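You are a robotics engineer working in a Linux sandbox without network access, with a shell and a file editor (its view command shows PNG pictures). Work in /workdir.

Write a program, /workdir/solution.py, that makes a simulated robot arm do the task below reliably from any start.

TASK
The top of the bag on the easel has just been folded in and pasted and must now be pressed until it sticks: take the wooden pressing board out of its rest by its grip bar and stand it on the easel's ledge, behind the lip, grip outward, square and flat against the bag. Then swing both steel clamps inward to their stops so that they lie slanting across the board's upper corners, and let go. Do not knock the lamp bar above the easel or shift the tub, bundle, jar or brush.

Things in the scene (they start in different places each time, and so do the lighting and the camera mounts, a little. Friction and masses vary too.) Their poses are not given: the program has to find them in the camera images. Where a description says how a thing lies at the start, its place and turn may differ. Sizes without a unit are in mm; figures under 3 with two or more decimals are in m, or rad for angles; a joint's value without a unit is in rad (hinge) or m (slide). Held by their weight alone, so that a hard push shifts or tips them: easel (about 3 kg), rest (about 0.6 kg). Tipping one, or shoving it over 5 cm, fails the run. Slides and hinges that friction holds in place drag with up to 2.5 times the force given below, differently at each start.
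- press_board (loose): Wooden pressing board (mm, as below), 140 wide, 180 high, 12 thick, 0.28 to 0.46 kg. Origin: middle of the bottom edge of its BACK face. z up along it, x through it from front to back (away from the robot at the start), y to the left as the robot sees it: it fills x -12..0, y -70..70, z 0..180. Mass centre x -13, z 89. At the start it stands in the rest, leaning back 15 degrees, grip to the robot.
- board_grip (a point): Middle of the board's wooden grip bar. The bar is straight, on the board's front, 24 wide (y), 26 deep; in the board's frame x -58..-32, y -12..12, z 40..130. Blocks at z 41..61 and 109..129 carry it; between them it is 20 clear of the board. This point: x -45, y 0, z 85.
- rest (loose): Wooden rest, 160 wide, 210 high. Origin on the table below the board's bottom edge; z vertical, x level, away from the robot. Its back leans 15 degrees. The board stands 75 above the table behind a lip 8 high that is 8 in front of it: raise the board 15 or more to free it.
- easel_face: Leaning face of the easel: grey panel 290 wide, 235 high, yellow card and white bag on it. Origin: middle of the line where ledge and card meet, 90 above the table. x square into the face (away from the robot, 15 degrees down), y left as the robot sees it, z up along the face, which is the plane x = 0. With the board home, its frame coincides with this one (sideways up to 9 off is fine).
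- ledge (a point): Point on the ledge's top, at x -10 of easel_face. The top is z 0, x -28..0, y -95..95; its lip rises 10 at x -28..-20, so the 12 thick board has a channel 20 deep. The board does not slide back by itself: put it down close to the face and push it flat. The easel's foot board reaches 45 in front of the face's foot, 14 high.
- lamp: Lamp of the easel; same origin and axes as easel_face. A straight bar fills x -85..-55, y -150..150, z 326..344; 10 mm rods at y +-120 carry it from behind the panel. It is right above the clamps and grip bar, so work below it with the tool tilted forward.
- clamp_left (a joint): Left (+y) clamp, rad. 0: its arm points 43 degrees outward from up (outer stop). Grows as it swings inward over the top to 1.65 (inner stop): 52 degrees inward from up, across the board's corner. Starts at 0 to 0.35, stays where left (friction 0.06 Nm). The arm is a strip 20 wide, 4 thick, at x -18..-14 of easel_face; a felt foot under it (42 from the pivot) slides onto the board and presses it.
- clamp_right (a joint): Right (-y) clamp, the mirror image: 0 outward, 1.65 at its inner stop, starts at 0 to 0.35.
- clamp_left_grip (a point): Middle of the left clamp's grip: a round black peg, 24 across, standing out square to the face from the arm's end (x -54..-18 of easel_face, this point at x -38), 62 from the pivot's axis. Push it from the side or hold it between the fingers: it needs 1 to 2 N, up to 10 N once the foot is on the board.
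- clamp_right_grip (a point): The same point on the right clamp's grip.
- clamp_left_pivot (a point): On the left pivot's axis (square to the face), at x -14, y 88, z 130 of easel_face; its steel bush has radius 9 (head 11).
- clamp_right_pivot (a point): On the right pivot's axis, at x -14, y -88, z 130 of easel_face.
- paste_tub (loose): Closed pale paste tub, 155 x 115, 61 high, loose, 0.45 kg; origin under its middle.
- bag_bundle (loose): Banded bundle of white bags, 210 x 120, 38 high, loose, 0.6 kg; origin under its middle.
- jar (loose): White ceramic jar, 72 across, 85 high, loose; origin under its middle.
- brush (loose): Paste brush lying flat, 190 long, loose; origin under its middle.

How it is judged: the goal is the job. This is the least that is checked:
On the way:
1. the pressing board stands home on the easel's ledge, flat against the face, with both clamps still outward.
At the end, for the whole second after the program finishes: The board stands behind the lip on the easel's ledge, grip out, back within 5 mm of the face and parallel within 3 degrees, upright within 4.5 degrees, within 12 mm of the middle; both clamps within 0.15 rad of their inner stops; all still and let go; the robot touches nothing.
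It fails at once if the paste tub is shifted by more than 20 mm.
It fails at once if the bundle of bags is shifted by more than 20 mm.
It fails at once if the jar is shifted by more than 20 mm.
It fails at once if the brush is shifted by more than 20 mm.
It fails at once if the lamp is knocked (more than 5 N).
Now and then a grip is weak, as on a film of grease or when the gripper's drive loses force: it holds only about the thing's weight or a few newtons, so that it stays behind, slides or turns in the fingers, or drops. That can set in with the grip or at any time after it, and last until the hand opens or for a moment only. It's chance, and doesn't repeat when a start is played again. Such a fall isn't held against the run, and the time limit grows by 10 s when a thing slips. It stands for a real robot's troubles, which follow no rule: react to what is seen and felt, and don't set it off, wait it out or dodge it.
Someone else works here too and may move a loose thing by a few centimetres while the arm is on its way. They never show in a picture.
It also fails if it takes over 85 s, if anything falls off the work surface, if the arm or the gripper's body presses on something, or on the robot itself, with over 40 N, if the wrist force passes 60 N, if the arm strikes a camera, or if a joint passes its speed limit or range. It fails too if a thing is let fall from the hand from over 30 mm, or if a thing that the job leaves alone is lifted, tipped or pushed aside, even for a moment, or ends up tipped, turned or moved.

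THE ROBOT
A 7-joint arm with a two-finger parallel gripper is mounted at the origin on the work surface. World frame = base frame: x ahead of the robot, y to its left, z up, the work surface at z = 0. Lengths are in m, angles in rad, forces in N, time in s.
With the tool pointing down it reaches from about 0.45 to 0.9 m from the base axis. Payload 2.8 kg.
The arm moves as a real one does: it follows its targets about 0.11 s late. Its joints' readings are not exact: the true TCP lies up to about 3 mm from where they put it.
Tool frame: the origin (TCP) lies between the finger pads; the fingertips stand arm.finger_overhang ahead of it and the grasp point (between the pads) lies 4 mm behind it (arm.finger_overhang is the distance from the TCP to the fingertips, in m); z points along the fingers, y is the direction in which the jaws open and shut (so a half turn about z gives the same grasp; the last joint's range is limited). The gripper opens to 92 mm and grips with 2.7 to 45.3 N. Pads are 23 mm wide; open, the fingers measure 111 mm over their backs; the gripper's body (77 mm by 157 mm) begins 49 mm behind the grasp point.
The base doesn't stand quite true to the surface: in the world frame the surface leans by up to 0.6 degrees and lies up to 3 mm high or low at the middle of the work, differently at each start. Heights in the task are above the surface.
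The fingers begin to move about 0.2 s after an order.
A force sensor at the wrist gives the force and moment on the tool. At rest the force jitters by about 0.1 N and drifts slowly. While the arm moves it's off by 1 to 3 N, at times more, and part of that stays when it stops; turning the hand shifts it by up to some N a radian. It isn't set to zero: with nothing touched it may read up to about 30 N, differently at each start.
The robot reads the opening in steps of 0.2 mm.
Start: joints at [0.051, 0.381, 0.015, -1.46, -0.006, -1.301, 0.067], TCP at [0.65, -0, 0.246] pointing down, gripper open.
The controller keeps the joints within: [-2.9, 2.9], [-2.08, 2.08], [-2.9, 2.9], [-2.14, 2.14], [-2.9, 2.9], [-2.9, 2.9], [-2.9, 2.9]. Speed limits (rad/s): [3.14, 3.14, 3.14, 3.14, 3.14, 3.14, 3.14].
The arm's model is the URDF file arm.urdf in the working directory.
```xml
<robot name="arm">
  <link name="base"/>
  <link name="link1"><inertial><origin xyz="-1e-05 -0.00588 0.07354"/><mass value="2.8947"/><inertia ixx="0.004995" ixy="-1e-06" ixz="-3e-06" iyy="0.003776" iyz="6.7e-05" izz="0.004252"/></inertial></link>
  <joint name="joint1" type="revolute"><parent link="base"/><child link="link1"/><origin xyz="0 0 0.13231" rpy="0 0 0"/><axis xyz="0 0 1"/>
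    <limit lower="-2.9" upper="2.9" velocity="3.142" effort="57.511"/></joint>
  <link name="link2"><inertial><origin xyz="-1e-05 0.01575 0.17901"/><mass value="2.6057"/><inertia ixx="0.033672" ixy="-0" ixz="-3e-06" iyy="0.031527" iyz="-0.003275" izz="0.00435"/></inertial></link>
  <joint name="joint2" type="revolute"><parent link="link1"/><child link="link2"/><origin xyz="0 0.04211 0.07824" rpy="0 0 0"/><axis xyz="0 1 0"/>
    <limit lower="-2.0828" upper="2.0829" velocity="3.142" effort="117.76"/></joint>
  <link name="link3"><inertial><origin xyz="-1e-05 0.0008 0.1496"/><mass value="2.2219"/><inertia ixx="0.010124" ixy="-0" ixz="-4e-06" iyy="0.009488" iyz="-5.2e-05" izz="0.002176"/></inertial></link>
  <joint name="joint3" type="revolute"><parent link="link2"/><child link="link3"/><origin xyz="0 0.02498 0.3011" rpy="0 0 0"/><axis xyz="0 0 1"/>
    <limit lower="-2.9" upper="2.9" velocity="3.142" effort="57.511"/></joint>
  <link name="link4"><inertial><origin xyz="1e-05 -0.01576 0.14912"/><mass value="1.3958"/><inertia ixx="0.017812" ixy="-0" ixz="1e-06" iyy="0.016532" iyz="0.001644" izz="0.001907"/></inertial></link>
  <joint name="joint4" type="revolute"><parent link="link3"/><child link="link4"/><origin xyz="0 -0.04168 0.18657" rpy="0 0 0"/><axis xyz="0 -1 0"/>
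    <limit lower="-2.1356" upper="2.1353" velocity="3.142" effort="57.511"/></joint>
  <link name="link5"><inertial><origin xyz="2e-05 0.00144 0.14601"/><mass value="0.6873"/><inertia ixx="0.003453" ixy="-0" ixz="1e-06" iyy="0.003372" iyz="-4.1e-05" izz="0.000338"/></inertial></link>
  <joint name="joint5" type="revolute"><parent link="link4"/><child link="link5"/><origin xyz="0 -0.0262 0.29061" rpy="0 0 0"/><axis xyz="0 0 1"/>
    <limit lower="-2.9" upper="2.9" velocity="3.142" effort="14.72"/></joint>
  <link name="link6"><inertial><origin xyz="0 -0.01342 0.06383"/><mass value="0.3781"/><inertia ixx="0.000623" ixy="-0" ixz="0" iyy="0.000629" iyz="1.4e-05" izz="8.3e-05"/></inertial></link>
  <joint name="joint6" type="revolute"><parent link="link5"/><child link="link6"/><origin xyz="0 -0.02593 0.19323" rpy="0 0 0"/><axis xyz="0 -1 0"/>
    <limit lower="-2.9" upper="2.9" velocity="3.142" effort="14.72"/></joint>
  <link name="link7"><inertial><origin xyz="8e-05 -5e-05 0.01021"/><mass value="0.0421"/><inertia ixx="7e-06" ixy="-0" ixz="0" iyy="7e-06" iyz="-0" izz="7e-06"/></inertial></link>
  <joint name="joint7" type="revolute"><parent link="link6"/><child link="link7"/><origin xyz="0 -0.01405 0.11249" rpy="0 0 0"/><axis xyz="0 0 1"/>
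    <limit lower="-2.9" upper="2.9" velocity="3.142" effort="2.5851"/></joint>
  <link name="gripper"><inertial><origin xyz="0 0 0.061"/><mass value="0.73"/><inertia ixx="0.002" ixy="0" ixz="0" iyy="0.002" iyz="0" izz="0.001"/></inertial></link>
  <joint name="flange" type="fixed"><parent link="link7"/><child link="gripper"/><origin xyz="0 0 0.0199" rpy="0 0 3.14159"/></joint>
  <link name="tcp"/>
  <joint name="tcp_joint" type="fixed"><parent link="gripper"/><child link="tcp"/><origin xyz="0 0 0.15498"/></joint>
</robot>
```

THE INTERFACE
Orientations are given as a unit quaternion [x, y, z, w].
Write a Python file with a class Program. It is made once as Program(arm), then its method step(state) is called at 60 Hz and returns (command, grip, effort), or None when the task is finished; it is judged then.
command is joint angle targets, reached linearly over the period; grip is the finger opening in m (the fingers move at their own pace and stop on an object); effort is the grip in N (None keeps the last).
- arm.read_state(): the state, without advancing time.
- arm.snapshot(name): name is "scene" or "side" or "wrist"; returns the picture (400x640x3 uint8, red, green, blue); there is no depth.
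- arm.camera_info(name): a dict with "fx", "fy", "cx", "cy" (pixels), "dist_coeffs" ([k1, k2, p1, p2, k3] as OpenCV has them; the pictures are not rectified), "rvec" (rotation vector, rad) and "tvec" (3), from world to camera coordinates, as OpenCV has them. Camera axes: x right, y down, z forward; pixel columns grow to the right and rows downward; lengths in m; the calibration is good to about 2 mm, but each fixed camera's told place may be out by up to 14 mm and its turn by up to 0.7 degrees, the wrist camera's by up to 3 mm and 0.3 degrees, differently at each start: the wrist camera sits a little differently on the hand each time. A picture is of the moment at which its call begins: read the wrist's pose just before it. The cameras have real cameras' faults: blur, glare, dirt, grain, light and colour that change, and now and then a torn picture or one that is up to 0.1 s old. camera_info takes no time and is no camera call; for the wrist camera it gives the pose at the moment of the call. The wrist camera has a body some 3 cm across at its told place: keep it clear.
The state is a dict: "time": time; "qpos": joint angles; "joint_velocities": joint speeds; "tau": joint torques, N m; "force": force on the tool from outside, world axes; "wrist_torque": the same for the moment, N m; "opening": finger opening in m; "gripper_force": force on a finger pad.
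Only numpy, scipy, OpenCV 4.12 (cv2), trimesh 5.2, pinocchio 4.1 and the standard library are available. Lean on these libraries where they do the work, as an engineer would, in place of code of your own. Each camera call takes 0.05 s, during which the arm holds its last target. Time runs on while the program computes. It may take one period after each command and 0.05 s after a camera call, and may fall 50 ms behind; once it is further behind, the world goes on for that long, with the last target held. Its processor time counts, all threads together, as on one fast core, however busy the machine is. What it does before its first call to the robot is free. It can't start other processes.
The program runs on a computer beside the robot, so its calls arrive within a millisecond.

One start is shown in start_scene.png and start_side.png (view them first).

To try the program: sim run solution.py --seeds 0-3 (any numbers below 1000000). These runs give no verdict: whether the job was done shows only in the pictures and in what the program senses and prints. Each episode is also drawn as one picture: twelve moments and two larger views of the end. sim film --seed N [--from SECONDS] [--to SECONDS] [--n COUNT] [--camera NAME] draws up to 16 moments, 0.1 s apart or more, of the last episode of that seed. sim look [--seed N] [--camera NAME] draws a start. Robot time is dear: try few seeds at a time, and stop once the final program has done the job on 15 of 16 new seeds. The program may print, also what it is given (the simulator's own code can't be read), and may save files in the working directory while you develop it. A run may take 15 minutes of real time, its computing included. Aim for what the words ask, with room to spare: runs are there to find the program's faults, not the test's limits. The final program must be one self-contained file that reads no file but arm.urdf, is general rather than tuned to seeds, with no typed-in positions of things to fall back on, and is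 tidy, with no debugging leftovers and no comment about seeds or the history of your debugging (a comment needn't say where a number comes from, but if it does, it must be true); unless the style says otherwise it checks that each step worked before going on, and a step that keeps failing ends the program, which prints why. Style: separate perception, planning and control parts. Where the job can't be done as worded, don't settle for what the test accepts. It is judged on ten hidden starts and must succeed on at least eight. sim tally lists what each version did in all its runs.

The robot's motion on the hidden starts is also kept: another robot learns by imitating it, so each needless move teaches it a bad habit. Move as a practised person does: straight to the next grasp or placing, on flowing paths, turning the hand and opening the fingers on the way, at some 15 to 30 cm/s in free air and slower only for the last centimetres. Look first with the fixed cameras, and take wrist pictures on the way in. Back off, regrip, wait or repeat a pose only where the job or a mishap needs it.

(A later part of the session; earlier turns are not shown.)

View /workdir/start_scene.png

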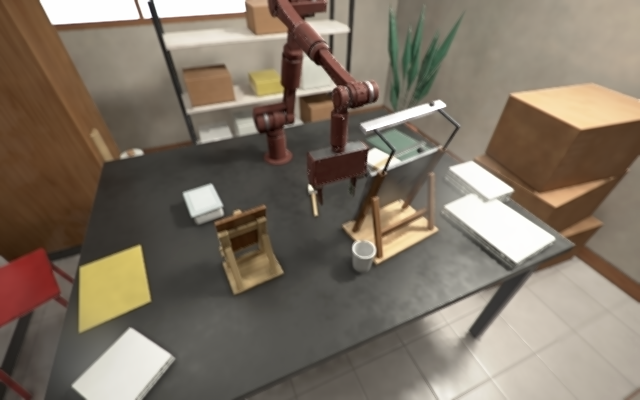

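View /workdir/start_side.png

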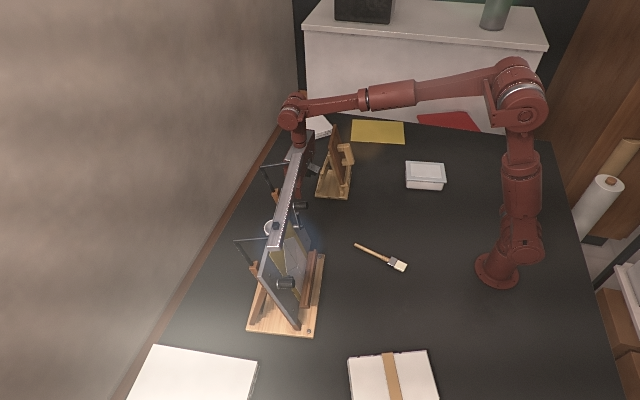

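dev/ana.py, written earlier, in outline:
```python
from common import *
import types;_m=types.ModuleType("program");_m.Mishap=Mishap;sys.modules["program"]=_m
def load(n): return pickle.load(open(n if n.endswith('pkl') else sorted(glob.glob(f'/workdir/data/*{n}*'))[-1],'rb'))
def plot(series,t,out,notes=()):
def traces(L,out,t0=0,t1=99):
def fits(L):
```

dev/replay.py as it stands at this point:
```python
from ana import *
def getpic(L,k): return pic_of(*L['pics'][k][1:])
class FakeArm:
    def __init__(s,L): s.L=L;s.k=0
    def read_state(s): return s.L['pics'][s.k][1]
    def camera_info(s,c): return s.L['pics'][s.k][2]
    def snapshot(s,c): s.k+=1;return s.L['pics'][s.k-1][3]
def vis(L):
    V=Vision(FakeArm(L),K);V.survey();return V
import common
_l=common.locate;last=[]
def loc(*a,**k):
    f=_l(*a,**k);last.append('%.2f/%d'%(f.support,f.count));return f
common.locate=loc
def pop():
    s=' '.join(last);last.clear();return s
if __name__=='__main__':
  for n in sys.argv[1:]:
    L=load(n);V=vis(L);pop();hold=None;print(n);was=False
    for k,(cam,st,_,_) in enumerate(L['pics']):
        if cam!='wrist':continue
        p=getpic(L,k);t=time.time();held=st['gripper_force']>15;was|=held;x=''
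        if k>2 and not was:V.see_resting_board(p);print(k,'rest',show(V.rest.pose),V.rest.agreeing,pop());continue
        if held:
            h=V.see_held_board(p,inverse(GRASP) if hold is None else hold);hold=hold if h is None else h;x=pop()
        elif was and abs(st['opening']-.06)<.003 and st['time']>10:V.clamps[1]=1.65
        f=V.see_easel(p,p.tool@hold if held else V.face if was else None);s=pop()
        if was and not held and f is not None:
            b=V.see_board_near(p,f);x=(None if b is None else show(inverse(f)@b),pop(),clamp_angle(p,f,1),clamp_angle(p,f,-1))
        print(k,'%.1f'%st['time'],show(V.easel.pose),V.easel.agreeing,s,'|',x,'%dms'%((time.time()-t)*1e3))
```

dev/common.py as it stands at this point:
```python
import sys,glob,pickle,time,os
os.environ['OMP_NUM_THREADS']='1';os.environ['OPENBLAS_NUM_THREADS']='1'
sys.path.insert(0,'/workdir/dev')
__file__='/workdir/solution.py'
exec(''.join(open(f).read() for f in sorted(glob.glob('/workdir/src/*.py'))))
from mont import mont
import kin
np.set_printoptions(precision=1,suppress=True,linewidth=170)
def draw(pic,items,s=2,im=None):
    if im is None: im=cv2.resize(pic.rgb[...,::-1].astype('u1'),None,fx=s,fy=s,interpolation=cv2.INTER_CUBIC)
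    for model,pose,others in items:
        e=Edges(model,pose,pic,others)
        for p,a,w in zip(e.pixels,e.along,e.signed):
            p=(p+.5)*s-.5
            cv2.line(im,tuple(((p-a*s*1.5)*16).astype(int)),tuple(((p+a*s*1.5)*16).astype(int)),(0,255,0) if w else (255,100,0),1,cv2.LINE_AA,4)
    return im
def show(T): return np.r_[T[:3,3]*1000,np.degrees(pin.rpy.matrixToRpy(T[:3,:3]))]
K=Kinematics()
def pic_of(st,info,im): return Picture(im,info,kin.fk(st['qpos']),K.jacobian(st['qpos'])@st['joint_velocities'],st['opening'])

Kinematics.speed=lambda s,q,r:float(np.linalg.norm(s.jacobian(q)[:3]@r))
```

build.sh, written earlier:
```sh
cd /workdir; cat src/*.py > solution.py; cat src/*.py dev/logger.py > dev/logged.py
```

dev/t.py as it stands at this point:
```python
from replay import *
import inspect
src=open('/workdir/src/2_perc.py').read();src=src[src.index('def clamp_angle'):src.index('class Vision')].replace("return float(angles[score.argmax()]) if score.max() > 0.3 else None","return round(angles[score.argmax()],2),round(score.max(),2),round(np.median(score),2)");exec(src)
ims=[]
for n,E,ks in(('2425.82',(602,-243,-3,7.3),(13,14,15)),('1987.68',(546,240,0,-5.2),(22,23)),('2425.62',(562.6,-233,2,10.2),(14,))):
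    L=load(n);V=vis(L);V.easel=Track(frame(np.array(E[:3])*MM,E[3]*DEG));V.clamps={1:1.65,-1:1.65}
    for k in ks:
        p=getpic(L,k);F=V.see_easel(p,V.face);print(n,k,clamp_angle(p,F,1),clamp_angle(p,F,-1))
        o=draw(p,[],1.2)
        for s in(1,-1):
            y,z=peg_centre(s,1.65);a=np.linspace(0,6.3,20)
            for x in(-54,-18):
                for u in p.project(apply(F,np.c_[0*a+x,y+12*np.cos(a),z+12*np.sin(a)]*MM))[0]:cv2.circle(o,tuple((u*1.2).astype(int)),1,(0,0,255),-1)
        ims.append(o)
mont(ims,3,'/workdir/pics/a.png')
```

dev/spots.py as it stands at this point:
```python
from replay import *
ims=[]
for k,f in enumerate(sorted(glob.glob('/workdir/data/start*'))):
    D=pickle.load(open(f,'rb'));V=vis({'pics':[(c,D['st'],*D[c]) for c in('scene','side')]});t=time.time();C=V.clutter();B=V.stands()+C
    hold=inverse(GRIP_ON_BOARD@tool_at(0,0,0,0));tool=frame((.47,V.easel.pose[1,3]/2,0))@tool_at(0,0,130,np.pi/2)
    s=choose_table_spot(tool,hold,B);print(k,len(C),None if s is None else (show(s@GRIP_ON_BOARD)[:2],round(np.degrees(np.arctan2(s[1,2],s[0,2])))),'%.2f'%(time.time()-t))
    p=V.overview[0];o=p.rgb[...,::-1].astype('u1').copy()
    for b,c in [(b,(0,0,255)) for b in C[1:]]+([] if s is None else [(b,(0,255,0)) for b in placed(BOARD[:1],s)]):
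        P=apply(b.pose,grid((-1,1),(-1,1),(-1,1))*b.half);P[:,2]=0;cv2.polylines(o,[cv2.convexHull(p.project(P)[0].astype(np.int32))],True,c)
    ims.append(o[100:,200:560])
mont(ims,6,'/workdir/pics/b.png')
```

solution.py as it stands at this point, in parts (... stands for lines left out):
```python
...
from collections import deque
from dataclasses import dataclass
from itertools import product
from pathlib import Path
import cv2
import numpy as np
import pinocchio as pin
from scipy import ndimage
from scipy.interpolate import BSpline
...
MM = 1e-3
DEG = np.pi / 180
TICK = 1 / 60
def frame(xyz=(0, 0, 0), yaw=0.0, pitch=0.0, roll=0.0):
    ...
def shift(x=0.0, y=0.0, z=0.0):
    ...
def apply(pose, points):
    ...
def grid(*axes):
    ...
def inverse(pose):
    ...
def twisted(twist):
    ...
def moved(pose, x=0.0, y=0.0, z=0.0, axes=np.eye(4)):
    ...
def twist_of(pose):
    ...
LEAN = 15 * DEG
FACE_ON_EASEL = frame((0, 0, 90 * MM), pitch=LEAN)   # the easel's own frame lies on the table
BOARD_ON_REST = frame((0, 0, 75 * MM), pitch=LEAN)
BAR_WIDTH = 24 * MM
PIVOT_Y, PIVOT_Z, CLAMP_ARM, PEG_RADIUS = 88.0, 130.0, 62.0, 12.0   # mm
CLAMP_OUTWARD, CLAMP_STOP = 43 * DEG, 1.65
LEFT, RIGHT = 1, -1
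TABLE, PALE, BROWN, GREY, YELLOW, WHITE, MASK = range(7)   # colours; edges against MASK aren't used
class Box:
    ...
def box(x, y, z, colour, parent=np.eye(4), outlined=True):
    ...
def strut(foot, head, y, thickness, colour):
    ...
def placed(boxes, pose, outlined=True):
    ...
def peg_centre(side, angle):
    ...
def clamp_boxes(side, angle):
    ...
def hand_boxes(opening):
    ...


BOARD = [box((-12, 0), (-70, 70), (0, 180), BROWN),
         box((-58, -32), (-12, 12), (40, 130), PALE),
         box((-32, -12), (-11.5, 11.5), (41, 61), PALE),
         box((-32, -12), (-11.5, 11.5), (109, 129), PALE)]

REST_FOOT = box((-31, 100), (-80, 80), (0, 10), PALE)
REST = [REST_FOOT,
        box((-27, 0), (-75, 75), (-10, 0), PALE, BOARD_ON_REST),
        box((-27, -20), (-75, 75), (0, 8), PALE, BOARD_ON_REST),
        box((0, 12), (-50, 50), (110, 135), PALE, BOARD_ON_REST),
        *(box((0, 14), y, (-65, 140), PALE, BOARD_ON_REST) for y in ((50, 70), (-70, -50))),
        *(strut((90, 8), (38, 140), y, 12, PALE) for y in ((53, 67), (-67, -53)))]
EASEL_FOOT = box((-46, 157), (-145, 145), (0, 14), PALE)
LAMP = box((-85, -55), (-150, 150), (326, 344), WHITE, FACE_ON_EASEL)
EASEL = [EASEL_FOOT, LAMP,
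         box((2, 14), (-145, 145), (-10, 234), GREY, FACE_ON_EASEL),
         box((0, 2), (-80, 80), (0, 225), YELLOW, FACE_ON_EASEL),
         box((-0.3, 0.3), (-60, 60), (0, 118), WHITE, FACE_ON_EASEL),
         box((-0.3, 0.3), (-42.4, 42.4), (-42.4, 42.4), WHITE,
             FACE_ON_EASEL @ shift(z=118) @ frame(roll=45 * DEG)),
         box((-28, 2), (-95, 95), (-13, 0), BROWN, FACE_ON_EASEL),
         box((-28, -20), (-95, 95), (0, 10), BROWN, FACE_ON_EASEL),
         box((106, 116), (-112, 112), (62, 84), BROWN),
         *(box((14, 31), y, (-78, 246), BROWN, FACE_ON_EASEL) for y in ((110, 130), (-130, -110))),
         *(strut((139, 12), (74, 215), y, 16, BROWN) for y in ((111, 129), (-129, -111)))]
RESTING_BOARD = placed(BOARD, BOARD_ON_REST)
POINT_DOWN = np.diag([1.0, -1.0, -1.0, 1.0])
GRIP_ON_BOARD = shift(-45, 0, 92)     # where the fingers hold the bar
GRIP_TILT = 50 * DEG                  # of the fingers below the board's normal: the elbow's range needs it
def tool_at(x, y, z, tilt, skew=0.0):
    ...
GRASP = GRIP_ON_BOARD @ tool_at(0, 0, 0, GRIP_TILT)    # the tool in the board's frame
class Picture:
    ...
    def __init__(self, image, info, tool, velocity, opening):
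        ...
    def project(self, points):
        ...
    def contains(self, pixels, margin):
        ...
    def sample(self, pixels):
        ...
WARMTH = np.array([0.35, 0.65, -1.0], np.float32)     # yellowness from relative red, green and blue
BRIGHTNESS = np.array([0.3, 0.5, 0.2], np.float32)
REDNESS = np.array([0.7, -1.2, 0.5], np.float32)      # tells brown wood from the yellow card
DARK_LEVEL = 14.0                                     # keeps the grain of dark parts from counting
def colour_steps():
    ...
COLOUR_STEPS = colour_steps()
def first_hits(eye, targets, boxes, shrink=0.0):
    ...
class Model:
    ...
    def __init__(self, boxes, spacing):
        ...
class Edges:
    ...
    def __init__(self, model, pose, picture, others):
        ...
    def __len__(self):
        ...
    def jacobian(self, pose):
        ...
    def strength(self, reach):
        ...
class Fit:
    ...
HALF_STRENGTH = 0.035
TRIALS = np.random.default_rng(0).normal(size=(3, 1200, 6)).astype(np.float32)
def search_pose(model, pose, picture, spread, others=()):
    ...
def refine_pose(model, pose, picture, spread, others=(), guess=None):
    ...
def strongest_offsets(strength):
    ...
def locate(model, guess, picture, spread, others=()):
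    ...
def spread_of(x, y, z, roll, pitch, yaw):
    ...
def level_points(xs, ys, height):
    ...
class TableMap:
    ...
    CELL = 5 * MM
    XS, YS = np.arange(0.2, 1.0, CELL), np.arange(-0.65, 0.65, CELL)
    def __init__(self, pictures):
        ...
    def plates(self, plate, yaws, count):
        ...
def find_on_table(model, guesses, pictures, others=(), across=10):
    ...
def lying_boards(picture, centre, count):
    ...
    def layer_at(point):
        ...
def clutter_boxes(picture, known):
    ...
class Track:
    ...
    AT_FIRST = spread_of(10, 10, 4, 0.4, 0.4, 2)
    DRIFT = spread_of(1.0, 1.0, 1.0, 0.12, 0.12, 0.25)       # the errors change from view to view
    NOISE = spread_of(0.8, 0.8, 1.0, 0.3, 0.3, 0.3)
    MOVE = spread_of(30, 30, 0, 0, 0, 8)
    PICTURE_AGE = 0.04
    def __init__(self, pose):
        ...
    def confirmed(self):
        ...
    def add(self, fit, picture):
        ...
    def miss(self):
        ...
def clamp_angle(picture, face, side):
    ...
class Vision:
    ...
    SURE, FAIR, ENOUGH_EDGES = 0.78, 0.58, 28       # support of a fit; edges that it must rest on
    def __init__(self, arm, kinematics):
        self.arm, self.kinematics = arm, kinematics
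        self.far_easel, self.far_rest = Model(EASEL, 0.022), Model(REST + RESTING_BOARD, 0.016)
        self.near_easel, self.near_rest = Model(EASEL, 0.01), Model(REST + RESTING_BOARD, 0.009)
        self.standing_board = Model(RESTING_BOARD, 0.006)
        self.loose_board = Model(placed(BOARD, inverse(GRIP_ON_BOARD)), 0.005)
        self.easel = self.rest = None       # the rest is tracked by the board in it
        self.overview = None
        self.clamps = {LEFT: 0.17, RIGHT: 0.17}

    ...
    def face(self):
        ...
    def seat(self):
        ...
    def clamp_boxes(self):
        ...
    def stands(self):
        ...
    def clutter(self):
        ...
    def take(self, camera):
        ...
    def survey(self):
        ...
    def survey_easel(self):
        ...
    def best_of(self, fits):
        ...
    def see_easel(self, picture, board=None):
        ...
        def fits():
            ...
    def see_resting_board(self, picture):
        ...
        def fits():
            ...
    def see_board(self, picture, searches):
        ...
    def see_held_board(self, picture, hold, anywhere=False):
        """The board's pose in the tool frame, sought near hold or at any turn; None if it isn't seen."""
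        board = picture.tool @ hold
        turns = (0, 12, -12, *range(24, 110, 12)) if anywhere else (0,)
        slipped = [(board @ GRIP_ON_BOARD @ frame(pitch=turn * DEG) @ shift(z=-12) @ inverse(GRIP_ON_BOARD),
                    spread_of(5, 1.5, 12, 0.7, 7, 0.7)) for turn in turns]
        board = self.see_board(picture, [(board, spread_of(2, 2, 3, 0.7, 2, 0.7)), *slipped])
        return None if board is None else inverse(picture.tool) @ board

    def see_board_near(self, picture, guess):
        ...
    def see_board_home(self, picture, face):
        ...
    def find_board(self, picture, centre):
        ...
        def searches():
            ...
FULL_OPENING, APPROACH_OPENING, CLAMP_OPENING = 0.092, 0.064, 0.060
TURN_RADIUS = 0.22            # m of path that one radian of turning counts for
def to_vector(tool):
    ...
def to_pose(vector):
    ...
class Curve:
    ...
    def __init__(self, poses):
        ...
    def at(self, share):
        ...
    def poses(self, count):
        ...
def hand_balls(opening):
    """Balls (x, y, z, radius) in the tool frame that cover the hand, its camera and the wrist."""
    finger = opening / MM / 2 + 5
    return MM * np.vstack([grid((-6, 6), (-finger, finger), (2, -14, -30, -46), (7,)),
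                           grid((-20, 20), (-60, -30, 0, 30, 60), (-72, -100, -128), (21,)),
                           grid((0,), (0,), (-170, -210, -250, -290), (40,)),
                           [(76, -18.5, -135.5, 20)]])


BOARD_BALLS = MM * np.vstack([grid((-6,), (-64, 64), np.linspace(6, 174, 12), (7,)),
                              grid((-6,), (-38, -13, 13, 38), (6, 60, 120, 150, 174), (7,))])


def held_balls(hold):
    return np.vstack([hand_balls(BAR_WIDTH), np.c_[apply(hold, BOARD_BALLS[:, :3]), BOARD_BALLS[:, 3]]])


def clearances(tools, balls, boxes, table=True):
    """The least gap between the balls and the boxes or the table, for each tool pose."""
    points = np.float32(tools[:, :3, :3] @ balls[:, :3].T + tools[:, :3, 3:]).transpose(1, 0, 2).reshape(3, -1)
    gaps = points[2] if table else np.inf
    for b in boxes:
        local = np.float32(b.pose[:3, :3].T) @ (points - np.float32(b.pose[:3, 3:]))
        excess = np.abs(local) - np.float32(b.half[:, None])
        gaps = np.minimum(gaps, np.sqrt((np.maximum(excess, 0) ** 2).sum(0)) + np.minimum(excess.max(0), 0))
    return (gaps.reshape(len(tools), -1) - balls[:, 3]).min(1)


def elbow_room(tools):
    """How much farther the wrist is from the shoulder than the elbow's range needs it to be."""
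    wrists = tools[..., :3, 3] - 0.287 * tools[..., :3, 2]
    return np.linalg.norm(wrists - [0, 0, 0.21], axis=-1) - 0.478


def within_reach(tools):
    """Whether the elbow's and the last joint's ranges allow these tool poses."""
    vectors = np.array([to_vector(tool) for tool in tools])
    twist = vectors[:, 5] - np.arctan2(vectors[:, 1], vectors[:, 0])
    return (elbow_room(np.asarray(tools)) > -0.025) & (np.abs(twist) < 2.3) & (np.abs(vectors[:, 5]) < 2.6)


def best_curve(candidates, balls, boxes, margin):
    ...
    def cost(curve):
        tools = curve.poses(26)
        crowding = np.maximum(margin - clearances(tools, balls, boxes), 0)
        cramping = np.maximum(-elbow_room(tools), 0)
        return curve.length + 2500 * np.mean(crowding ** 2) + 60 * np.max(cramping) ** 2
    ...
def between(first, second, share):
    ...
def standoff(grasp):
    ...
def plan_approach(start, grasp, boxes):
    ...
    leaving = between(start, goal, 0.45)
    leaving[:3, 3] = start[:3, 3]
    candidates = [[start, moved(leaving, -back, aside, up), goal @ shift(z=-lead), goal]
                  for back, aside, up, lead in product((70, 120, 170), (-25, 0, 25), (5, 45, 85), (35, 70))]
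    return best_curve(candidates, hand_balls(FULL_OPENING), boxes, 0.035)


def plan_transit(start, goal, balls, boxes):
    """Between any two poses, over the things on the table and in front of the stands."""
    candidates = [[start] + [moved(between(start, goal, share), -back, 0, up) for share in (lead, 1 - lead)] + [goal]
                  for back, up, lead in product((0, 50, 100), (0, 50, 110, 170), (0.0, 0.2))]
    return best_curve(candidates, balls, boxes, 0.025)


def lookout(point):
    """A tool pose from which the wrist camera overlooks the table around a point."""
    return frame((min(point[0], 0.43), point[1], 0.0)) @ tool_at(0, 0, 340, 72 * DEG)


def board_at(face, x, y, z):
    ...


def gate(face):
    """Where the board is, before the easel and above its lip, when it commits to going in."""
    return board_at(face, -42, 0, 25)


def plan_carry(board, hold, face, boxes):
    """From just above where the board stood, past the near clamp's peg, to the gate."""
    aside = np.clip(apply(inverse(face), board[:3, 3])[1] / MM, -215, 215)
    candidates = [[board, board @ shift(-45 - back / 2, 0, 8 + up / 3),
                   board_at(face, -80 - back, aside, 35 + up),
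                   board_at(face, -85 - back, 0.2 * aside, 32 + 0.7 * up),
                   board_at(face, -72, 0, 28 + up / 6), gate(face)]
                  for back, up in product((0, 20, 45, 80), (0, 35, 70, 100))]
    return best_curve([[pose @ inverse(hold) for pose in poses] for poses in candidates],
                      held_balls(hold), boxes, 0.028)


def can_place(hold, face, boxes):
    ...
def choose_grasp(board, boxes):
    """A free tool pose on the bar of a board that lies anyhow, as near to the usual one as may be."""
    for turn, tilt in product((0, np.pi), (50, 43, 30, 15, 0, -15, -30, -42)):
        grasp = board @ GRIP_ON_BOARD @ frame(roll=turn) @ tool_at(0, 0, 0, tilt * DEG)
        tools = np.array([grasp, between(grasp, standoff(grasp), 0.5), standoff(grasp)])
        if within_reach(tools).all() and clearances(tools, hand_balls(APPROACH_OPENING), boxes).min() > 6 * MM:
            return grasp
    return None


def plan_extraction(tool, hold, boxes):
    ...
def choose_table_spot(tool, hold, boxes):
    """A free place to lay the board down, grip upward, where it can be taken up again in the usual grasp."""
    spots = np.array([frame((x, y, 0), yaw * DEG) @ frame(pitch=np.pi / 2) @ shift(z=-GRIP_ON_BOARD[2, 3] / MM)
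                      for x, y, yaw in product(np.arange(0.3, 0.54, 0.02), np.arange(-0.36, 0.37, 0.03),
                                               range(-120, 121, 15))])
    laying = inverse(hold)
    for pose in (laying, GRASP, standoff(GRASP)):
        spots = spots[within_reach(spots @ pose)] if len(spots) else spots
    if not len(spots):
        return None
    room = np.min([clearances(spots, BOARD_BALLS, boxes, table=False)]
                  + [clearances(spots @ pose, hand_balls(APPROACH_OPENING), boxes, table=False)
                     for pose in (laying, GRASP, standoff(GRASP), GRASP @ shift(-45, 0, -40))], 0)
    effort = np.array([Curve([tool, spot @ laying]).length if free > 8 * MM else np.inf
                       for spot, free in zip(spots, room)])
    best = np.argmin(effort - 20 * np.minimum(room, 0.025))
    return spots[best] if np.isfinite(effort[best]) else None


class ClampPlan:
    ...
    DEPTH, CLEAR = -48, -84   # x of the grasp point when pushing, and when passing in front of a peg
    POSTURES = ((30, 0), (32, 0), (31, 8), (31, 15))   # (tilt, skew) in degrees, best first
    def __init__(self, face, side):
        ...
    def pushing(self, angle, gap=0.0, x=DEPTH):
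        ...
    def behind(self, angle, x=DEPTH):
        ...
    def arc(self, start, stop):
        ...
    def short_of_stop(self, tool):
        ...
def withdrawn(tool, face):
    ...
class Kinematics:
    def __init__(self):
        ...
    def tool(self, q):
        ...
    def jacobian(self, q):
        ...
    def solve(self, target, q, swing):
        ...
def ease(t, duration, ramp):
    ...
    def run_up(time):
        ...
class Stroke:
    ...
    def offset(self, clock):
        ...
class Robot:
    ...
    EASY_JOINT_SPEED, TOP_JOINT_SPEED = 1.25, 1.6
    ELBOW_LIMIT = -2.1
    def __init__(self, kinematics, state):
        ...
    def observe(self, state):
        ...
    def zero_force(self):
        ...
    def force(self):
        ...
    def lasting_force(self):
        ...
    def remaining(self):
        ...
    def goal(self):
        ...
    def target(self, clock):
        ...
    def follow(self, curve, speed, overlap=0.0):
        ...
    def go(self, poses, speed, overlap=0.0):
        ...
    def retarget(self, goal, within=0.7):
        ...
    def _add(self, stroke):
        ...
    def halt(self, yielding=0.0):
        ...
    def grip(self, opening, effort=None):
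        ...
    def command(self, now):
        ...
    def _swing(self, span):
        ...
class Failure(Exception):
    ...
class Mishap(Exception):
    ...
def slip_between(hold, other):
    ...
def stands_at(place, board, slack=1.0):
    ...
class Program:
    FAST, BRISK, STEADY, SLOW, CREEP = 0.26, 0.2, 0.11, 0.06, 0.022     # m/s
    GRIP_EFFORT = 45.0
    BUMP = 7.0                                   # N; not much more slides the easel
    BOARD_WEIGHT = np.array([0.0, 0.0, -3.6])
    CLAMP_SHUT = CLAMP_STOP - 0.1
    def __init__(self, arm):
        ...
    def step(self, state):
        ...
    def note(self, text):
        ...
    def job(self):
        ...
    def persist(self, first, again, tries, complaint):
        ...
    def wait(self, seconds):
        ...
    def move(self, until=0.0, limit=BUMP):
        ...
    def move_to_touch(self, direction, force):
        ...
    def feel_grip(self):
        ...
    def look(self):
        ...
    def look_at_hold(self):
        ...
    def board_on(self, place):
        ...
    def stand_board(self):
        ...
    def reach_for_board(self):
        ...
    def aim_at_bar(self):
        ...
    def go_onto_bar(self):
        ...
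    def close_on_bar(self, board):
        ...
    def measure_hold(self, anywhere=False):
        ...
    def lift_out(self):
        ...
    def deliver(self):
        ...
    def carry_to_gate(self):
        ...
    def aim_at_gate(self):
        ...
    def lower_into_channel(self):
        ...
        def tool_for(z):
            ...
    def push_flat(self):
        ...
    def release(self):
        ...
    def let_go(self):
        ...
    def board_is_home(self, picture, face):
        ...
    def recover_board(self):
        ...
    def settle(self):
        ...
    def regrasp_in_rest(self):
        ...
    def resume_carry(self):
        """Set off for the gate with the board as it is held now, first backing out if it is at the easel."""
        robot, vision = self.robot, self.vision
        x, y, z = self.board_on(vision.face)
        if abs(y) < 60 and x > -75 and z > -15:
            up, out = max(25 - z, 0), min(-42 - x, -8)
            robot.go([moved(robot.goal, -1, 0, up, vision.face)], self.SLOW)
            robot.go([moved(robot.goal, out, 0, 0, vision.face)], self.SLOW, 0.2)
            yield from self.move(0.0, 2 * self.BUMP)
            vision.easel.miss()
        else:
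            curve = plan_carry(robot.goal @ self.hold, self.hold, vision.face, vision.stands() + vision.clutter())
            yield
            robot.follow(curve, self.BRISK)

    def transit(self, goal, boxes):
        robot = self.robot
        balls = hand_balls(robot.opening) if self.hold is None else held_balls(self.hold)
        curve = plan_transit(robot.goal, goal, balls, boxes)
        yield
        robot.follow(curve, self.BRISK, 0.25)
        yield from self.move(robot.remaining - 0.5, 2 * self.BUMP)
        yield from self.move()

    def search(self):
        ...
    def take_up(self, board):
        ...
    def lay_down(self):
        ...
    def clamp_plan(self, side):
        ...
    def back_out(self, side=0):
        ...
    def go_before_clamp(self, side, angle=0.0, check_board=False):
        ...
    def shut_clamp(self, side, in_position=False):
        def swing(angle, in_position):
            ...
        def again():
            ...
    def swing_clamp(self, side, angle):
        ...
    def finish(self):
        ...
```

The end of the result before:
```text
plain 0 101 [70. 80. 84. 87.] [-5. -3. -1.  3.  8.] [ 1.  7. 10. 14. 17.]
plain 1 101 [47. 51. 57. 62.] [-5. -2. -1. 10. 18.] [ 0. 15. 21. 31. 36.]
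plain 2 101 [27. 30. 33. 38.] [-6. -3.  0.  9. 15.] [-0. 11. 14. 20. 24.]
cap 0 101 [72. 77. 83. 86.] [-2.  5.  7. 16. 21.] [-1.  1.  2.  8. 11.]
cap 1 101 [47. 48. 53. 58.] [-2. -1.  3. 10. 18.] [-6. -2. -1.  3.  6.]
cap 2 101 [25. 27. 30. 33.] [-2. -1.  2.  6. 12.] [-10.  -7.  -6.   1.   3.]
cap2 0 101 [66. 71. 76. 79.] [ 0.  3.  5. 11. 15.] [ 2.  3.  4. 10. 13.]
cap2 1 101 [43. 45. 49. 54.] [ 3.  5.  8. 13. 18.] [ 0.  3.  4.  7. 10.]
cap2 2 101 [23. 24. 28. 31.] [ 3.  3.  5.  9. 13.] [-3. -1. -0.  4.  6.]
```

```bash
cd /workdir/dev; cat > home.py <<'E'
from ana import *
cap=[box((-12,0),(-70,70),(0,179.7),BROWN),box((-12,0),(-70,70),(179.7,180),PALE)]
M={n:Model(placed(b,inverse(GRIP_ON_BOARD)),.005) for n,b in (('plain',BOARD),('cap',cap+BOARD[1:]))}
ims=[]
for f in sorted(glob.glob('/workdir/data/run*'))[-8:]:
    L=load(f)
    for k,n,g,p,s,c,sg in L['fits']:
        cam,st,i,im=L['pics'][k]
        if n=='loose_board' and st['gripper_force']<1 and np.linalg.norm((g@inverse(GRIP_ON_BOARD)-L['face'])[:3,3])<.03:
            F=g@inverse(GRIP_ON_BOARD);pic=pic_of(st,i,im);last=st['time']>L['ticks'][-1][0]['time']-1
            o=placed(EASEL,F@inverse(FACE_ON_EASEL))+placed(sum((clamp_boxes(s_,1.65 if last else .17) for s_ in(1,-1)),[]),F)
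            r=[locate(m,g,pic,spread_of(2,5,2,.7,.8,1),o) for m in M.values()]
            print(f[-11:-4],k,'%.1f'%st['time'],'%.2f'%s,[(round(x.support,2),int(x.count),(twist_of(inverse(g)@x.pose)[:3]*1e3)) for x in r])
            if not last: ims.append(draw(pic,[(M['cap'],r[1].pose,o)],1))
mont(ims,3,'/workdir/pics/b.png')
E
python3 home.py
```

View /workdir/pics/b.png

```text
3075.79 15 8.5 0.73 [(np.float64(0.72), 83, array([-0.3,  1.8, -2. ])), (np.float64(0.8), 124, array([-0.5,  1.7, -1.7]))]
3075.79 19 15.9 0.74 [(np.float64(0.78), 70, array([ 0.1,  0.6, -1.1])), (np.float64(0.83), 103, array([-0.1,  0.6, -1.1]))]
3077.09 15 9.3 0.72 [(np.float64(0.73), 84, array([ 0.4, -4.4, -0.3])), (np.float64(0.81), 121, array([ 0.2, -4.3,  0. ]))]
3077.09 19 16.7 0.89 [(np.float64(0.89), 73, array([ 0.6, -3.9, -1.4])), (np.float64(0.89), 104, array([ 0.2, -4. , -0.8]))]
3080.59 22 11.8 0.86 [(np.float64(0.88), 85, array([-0.6,  0.5, -0.5])), (np.float64(0.9), 129, array([-0.7,  0.6, -0.2]))]
3080.59 26 19.3 0.83 [(np.float64(0.83), 75, array([ 0.5,  0.6, -1.2])), (np.float64(0.89), 105, array([ 0.5,  0.6, -1. ]))]
3229.84 13 6.8 0.70 [(np.float64(0.53), 17, array([-1.1, -6. , -0. ])), (np.float64(0.53), 17, array([-1.1, -6. , -0. ]))]
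3229.84 28 30.3 0.72 [(np.float64(0.69), 81, array([ 0.5,  1.1, -1. ])), (np.float64(0.76), 114, array([ 0.3,  0.4, -0.6]))]
3229.84 32 37.8 0.69 [(np.float64(0.58), 55, array([ 1.3, -0.6,  0.4])), (np.float64(0.77), 111, array([ 0.1, -0.8, -1.4]))]
3262.28 10 5.7 0.40 [(np.float64(0.49), 22, array([-1.5,  5. , -0. ])), (np.float64(0.49), 22, array([-1.5,  5. , -0. ]))]
3262.28 20 22.0 0.75 [(np.float64(0.73), 82, array([ 0.4,  4. , -1.7])), (np.float64(0.77), 126, array([ 0.2,  4.3, -1.6]))]
3262.28 24 29.4 0.81 [(np.float64(0.75), 58, array([ 0.8,  2.6, -1.3])), (np.float64(0.85), 104, array([ 0.7,  2.7, -1.2]))]
3459.72 18 9.8 0.59 [(np.float64(0.55), 80, array([ 0. ,  1.6, -0.9])), (np.float64(0.64), 122, array([ 0.2,  0.4, -0.8]))]
3459.72 22 17.2 0.85 [(np.float64(0.77), 48, array([ 2.1, -1.6, -0.3])), (np.float64(0.75), 80, array([ 1.4, -1.5, -1.7]))]
3510.96 18 10.6 0.43 [(np.float64(0.43), 85, array([-0.5,  1.4, -0.8])), (np.float64(0.82), 127, array([ 0.2, -2.6, -1.9]))]
3510.96 19 10.7 0.63 [(np.float64(0.62), 80, array([-0.1, -1. , -1.1])), (np.float64(0.72), 116, array([ 0. , -1.1, -1. ]))]
3510.96 23 18.3 0.74 [(np.float64(0.74), 73, array([ 0.6, -1.6, -1.7])), (np.float64(0.83), 105, array([ 0.4, -1.5, -1.3]))]
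```

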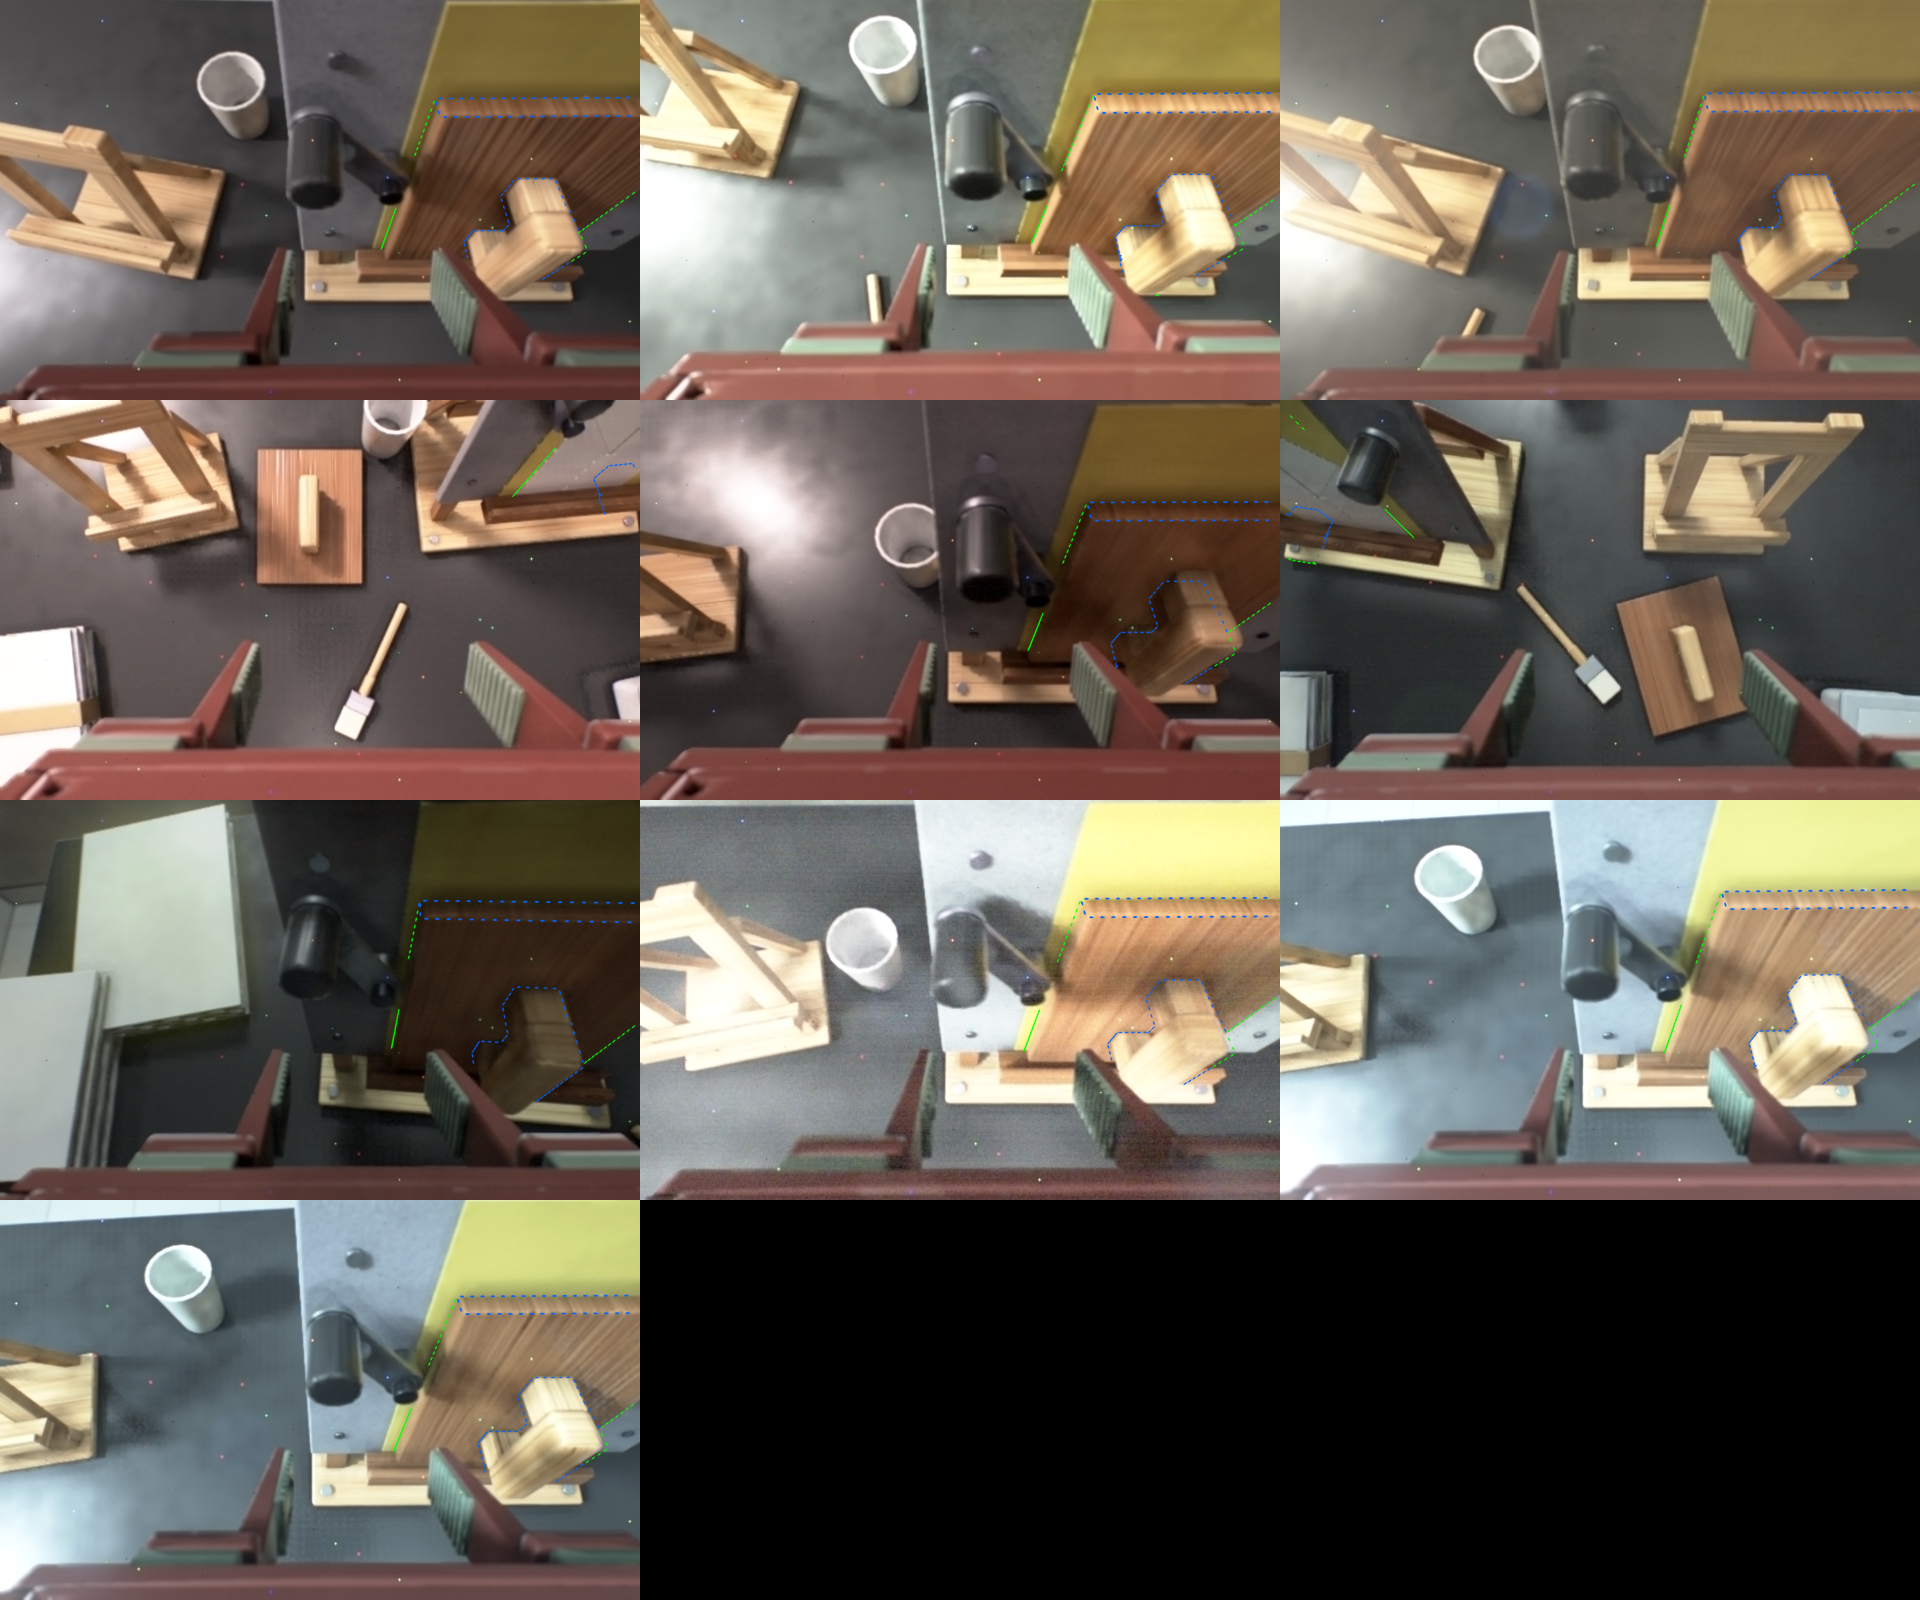

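```bash
cd /workdir && python3 - <<'E'
p='src/1_geom.py';s=open(p).read()
s=s.replace('''REST_FOOT = box''','''# From near by the lighter top face shows, and its two edges tell one from the other.
NEAR_BOARD = [box((-12, 0), (-70, 70), (0, 179.7), BROWN), box((-12, 0), (-70, 70), (179.7, 180), PALE), *BOARD[1:]]

REST_FOOT = box''',1)
open(p,'w').write(s)
p='src/2_perc.py';s=open(p).read()
s=s.replace("Model(placed(BOARD, inverse(GRIP_ON_BOARD)), 0.005)","Model(placed(NEAR_BOARD, inverse(GRIP_ON_BOARD)), 0.005)")
old=s[s.index("        turns = (0, 12, -12,"):s.index("        board = self.see_board(picture, [(board, spread_of(2, 2, 3")]
s=s.replace(old,'''        slips = [(0, -12)]        # turn in degrees, slide in mm
        if anywhere:
            slips += [(0, 12)] + [(turn, -12) for turn in (12, -12, *range(24, 110, 12))]
        slipped = [(board @ GRIP_ON_BOARD @ frame(pitch=turn * DEG) @ shift(z=slide) @ inverse(GRIP_ON_BOARD),
                    spread_of(5, 1.5, 12, 0.7, 7, 0.7)) for turn, slide in slips]
''')
open(p,'w').write(s)

p='src/3_plan.py';s=open(p).read()
s=s.replace('''cover the hand, its camera and the wrist."""''','''cover the hand and its camera."""''')
s=s.replace("(-170, -210, -250, -290), (40,)","(-170, -210), (42,)")
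old=s[s.index("def clearances("):s.index("def within_reach")]
new='''def distances(points, boxes, table=True):
    """From each of the points (3 by n) to the nearest of the boxes or the table."""
    gaps = points[2] if table else np.inf
    for b in boxes:
        local = np.float32(b.pose[:3, :3].T) @ (np.float32(points) - np.float32(b.pose[:3, 3:]))
        excess = np.abs(local) - np.float32(b.half[:, None])
        gaps = np.minimum(gaps, np.sqrt((np.maximum(excess, 0) ** 2).sum(0)) + np.minimum(excess.max(0), 0))
    return gaps


def clearances(tools, balls, boxes, table=True):
    """The least gap between the balls and the boxes or the table, for each tool pose."""
    points = np.float32(tools[:, :3, :3] @ balls[:, :3].T + tools[:, :3, 3:]).transpose(1, 0, 2).reshape(3, -1)
    return (distances(points, boxes, table).reshape(len(tools), -1) - balls[:, 3]).min(1)


SHOULDER = np.array([0, 0, 0.21])
LIMB, FOREARM_RADIUS = 0.486, 0.085     # the radius takes in that the forearm lies beside the tool's axis


def wrists(tools):
    return tools[..., :3, 3] - 0.287 * tools[..., :3, 2]


def elbow_room(tools):
    """How much farther the wrist is from the shoulder than the elbow's range needs it to be."""
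    return np.linalg.norm(wrists(tools) - SHOULDER, axis=-1) - 0.478


def arm_clearances(tools, boxes):
    """The gap around wrist and forearm, the elbow taken to stand above the line from shoulder to wrist."""
    line = wrists(tools) - SHOULDER
    span = np.linalg.norm(line, axis=1, keepdims=True)
    upward = [0, 0, 1] - line * line[:, 2:] / span ** 2
    upward /= np.linalg.norm(upward, axis=1, keepdims=True)
    to_elbow = upward * np.sqrt(np.maximum(LIMB ** 2 - span ** 2 / 4, 0)) - line / 2
    points = wrists(tools)[:, None] + np.linspace(0, 0.6, 6)[:, None] * to_elbow[:, None]
    return distances(points.reshape(-1, 3).T, boxes).reshape(len(tools), -1).min(1) - FOREARM_RADIUS


'''
s=s.replace(old,new)
s=s.replace('''        crowding = np.maximum(margin - clearances(tools, balls, boxes), 0)
''','''        crowding = np.maximum(margin - np.minimum(clearances(tools, balls, boxes), arm_clearances(tools, boxes)), 0)
''')
old=s[s.index("def plan_transit"):s.index("def lookout")]
new='''def plan_transit(start, arrival, balls, boxes):
    """From any pose, over the things on the table and in front of the stands, to the poses of arrival."""
    candidates = [[start, *(moved(between(start, arrival[0], share), -back, aside, up) for share in (lead, 1 - lead)),
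                   *arrival]
                  for back, aside, up, lead in product((0, 50, 100), (0, -60, 60), (0, 60, 140), (0.0, 0.3))]
    return best_curve(candidates, balls, boxes, 0.025)


'''
s=s.replace(old,new)
s=s.replace('''def plan_carry(''','''def way_in(face):
    """The board's last poses on a path to the gate, clear of the clamps' pegs."""
    return [board_at(face, -90, 0, 32), board_at(face, -72, 0, 28), gate(face)]


def plan_carry(''')
s=s.replace('''        if within_reach(tools).all() and clearances(tools, hand_balls(APPROACH_OPENING), boxes).min() > 6 * MM:
            return grasp''','''        if (within_reach(tools).all() and clearances(tools, hand_balls(APPROACH_OPENING), boxes).min() > 6 * MM
                and arm_clearances(np.array([*tools, moved(grasp, z=70)]), boxes).min() > 15 * MM):
            return grasp''')
old=s[s.index("    room = np.min([clearances(spots"):s.index("    effort = np.array")]
new='''    poses = (laying, GRASP, standoff(GRASP), GRASP @ shift(-45, 0, -40))
    room = np.min([clearances(spots, BOARD_BALLS, boxes, table=False)]
                  + [clearances(spots @ pose, hand_balls(APPROACH_OPENING), boxes, table=False) for pose in poses]
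                  + [arm_clearances(shift(z=up) @ spots @ pose, boxes) - 0.015 for pose in poses for up in (0, 120)], 0)
'''
s=s.replace(old,new)
open(p,'w').write(s)

p='src/5_task.py';s=open(p).read()
s=s.replace('''            curve = plan_carry(robot.goal @ self.hold, self.hold, vision.face, vision.stands() + vision.clutter())
''','''            curve = plan_transit(robot.goal, [pose @ inverse(self.hold) for pose in way_in(vision.face)],
                                 held_balls(self.hold), vision.stands() + vision.clutter())
''')
s=s.replace("plan_transit(robot.goal, goal, balls, boxes)","plan_transit(robot.goal, [goal], balls, boxes)")
open(p,'w').write(s)
E
sh dev/build.sh; awk 'length>120{print FNR": "length}' solution.py
cd dev; cat > recov.py <<'E'
from replay import *
import common
def armgap(q,boxes):
    pin.forwardKinematics(K.model,K.data,q);P=[K.data.oMi[i].translation.copy() for i in (4,5,6,7)]
    M5=K.data.oMi[5];end=M5.translation+M5.rotation[:,2]*.193
    pts=np.vstack([np.linspace(P[0],P[1],8),np.linspace(P[1],end,8),[P[2]],[P[3]]])
    return distances(pts.T,boxes,False).min()-.045
for k,f in enumerate(sorted(glob.glob('/workdir/data/start*'))):
    D=pickle.load(open(f,'rb'));V=vis({'pics':[(c,D['st'],*D[c]) for c in('scene','side')]});C=V.clutter();S=V.stands();B=S+C;F=V.face
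    st=dict(qpos=kin.Q0,time=0,opening=.092,force=np.zeros(3));r=Robot(K,st);out=[]
    def run(name,balls,boxes=B):
        Q=[];T=[];err=0;t0=r.time
        while r.remaining>0:
            q=r.command(r.time)[0];r.observe(dict(st,qpos=q,time=r.time+TICK));Q.append(q);T.append(r.tool);err=max(err,np.linalg.norm(r.tool[:3,3]-r.target(r.clock)[:3]))
        out.append('%s %.1fs e%.0f h%.0f a%.0f'%(name,r.time-t0,err*1e3,1e3*clearances(np.array(T),balls,boxes,False).min(),1e3*min(armgap(q,S) for q in Q[::3])))
    h0=inverse(GRASP);t=time.time()
    r.follow(plan_approach(r.goal,V.seat@GRASP,S+placed(BOARD,V.seat)),.26);ta=time.time()-t;r.go([V.seat@GRASP],.1);r.go([V.seat@shift(z=28)@GRASP],.1);run('app',hand_balls(.06),S)
    t=time.time();c=plan_carry(V.seat@shift(z=28),h0,F,S);tc=time.time()-t
    sh=(.35,.6,1)[k%3];r.go([to_pose(c.at(s)) for s in np.linspace(.05,sh,8)],.2);run('carry',held_balls(h0),S);out=out[:1]
    hold=inverse(GRIP_ON_BOARD@tool_at(0,0,0,(15,-10)[k%2]*DEG));t=time.time()
    s=choose_table_spot(r.goal,hold,B);ts=time.time()-t
    if s is None: print(k,'NO SPOT');continue
    t=time.time();r.follow(plan_transit(r.goal,[moved(s,z=45)@inverse(hold)],held_balls(hold),B),.2);tt=time.time()-t;r.go([s@inverse(hold)],.1);run('lay',held_balls(hold))
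    g=choose_grasp(s,B)
    if g is None: print(k,'NO GRASP');continue
    r.go([r.goal@shift(z=-45)],.1);r.follow(plan_transit(r.goal,[standoff(g)],hand_balls(.064),B+placed(BOARD,s)),.2);r.go([g],.1);run('re',hand_balls(.064))
    h=inverse(g)@s;r.follow(plan_extraction(r.goal,h,B),.1);r.follow(plan_transit(r.goal,[p@inverse(h) for p in way_in(F)],held_balls(h),B),.2);run('back',held_balls(h))
    print(k,show(s@GRIP_ON_BOARD)[:2].round(),round(np.degrees(np.arctan2(s[1,2],s[0,2]))),can_place(h,F,S),' | '.join(out),'t %.2f %.2f %.2f %.2f'%(ta,tc,ts,tt))
E
python3 recov.py
```

```text
0 [ 400. -210.] -45 True app 2.9s e0 h30 a68 | lay 2.9s e0 h22 a148 | re 2.7s e0 h38 a46 | back 4.6s e0 h19 a46 t 0.08 0.03 0.42 0.09
1 [ 500. -360.] -60 True app 2.9s e0 h18 a64 | lay 4.3s e0 h-7 a112 | re 3.2s e0 h34 a112 | back 5.5s e0 h17 a99 t 0.08 0.02 0.29 0.09
2 [ 420. -150.] 75 True app 2.8s e0 h-3 a30 | lay 3.3s e0 h4 a99 | re 2.7s e0 h27 a101 | back 3.9s e0 h19 a73 t 0.08 0.03 0.39 0.09
3 [460. 240.] 45 True app 2.7s e0 h-11 a22 | lay 2.9s e0 h18 a135 | re 3.2s e0 h25 a102 | back 4.6s e0 h19 a93 t 0.08 0.03 0.32 0.09
4 [360. 120.] -15 True app 3.0s e0 h8 a62 | lay 3.0s e0 h9 a117 | re 2.7s e0 h53 a43 | back 4.3s e0 h19 a47 t 0.08 0.03 0.46 0.09
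5 [ 400. -180.] 75 True app 3.0s e0 h14 a53 | lay 2.9s e0 h-8 a99 | re 3.4s e0 h26 a99 | back 4.0s e0 h19 a76 t 0.08 0.03 0.32 0.10
6 [ 400. -120.] 60 True app 2.7s e0 h30 a65 | lay 2.9s e0 h41 a103 | re 2.7s e0 h26 a93 | back 3.9s e0 h19 a70 t 0.08 0.03 0.44 0.08
7 [ 440. -210.] -60 True app 2.8s e0 h28 a66 | lay 3.3s e0 h-9 a131 | re 3.2s e0 h32 a81 | back 4.7s e0 h19 a81 t 0.08 0.03 0.33 0.10
8 [ 400. -180.] 60 True app 2.9s e0 h27 a64 | lay 3.1s e0 h4 a89 | re 2.7s e0 h26 a68 | back 3.9s e0 h19 a64 t 0.08 0.03 0.41 0.09
9 [460. 210.] 45 True app 2.7s e0 h-5 a24 | lay 2.6s e0 h41 a131 | re 3.2s e0 h28 a70 | back 4.4s e0 h18 a70 t 0.08 0.02 0.30 0.09
10 [420. 180.] -60 True app 2.7s e0 h6 a5 | lay 3.2s e0 h-9 a129 | re 2.7s e0 h54 a62 | back 3.8s e0 h19 a53 t 0.08 0.03 0.47 0.09
11 [ 420. -180.] 75 True app 2.7s e0 h7 a35 | lay 3.1s e0 h-8 a99 | re 3.3s e0 h26 a96 | back 4.0s e0 h19 a75 t 0.08 0.02 0.32 0.09
12 [ 460. -240.] -60 True app 3.0s e0 h-12 a-16 | lay 3.4s e0 h23 a74 | re 2.7s e0 h44 a49 | back 3.8s e0 h19 a26 t 0.08 0.02 0.41 0.09
13 [ 440. -150.] 60 True app 2.9s e0 h4 a3 | lay 3.0s e0 h4 a127 | re 3.2s e0 h26 a102 | back 3.9s e0 h19 a86 t 0.07 0.03 0.33 0.10
14 [360. 180.] -30 True app 2.9s e0 h-6 a44 | lay 3.9s e0 h4 a99 | re 2.7s e0 h48 a49 | back 4.5s e0 h19 a55 t 0.08 0.02 0.45 0.09
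15 [ 440. -210.] -45 True app 2.7s e0 h17 a18 | lay 2.9s e0 h2 a160 | re 3.2s e0 h26 a58 | back 4.5s e0 h19 a58 t 0.08 0.03 0.32 0.09
```

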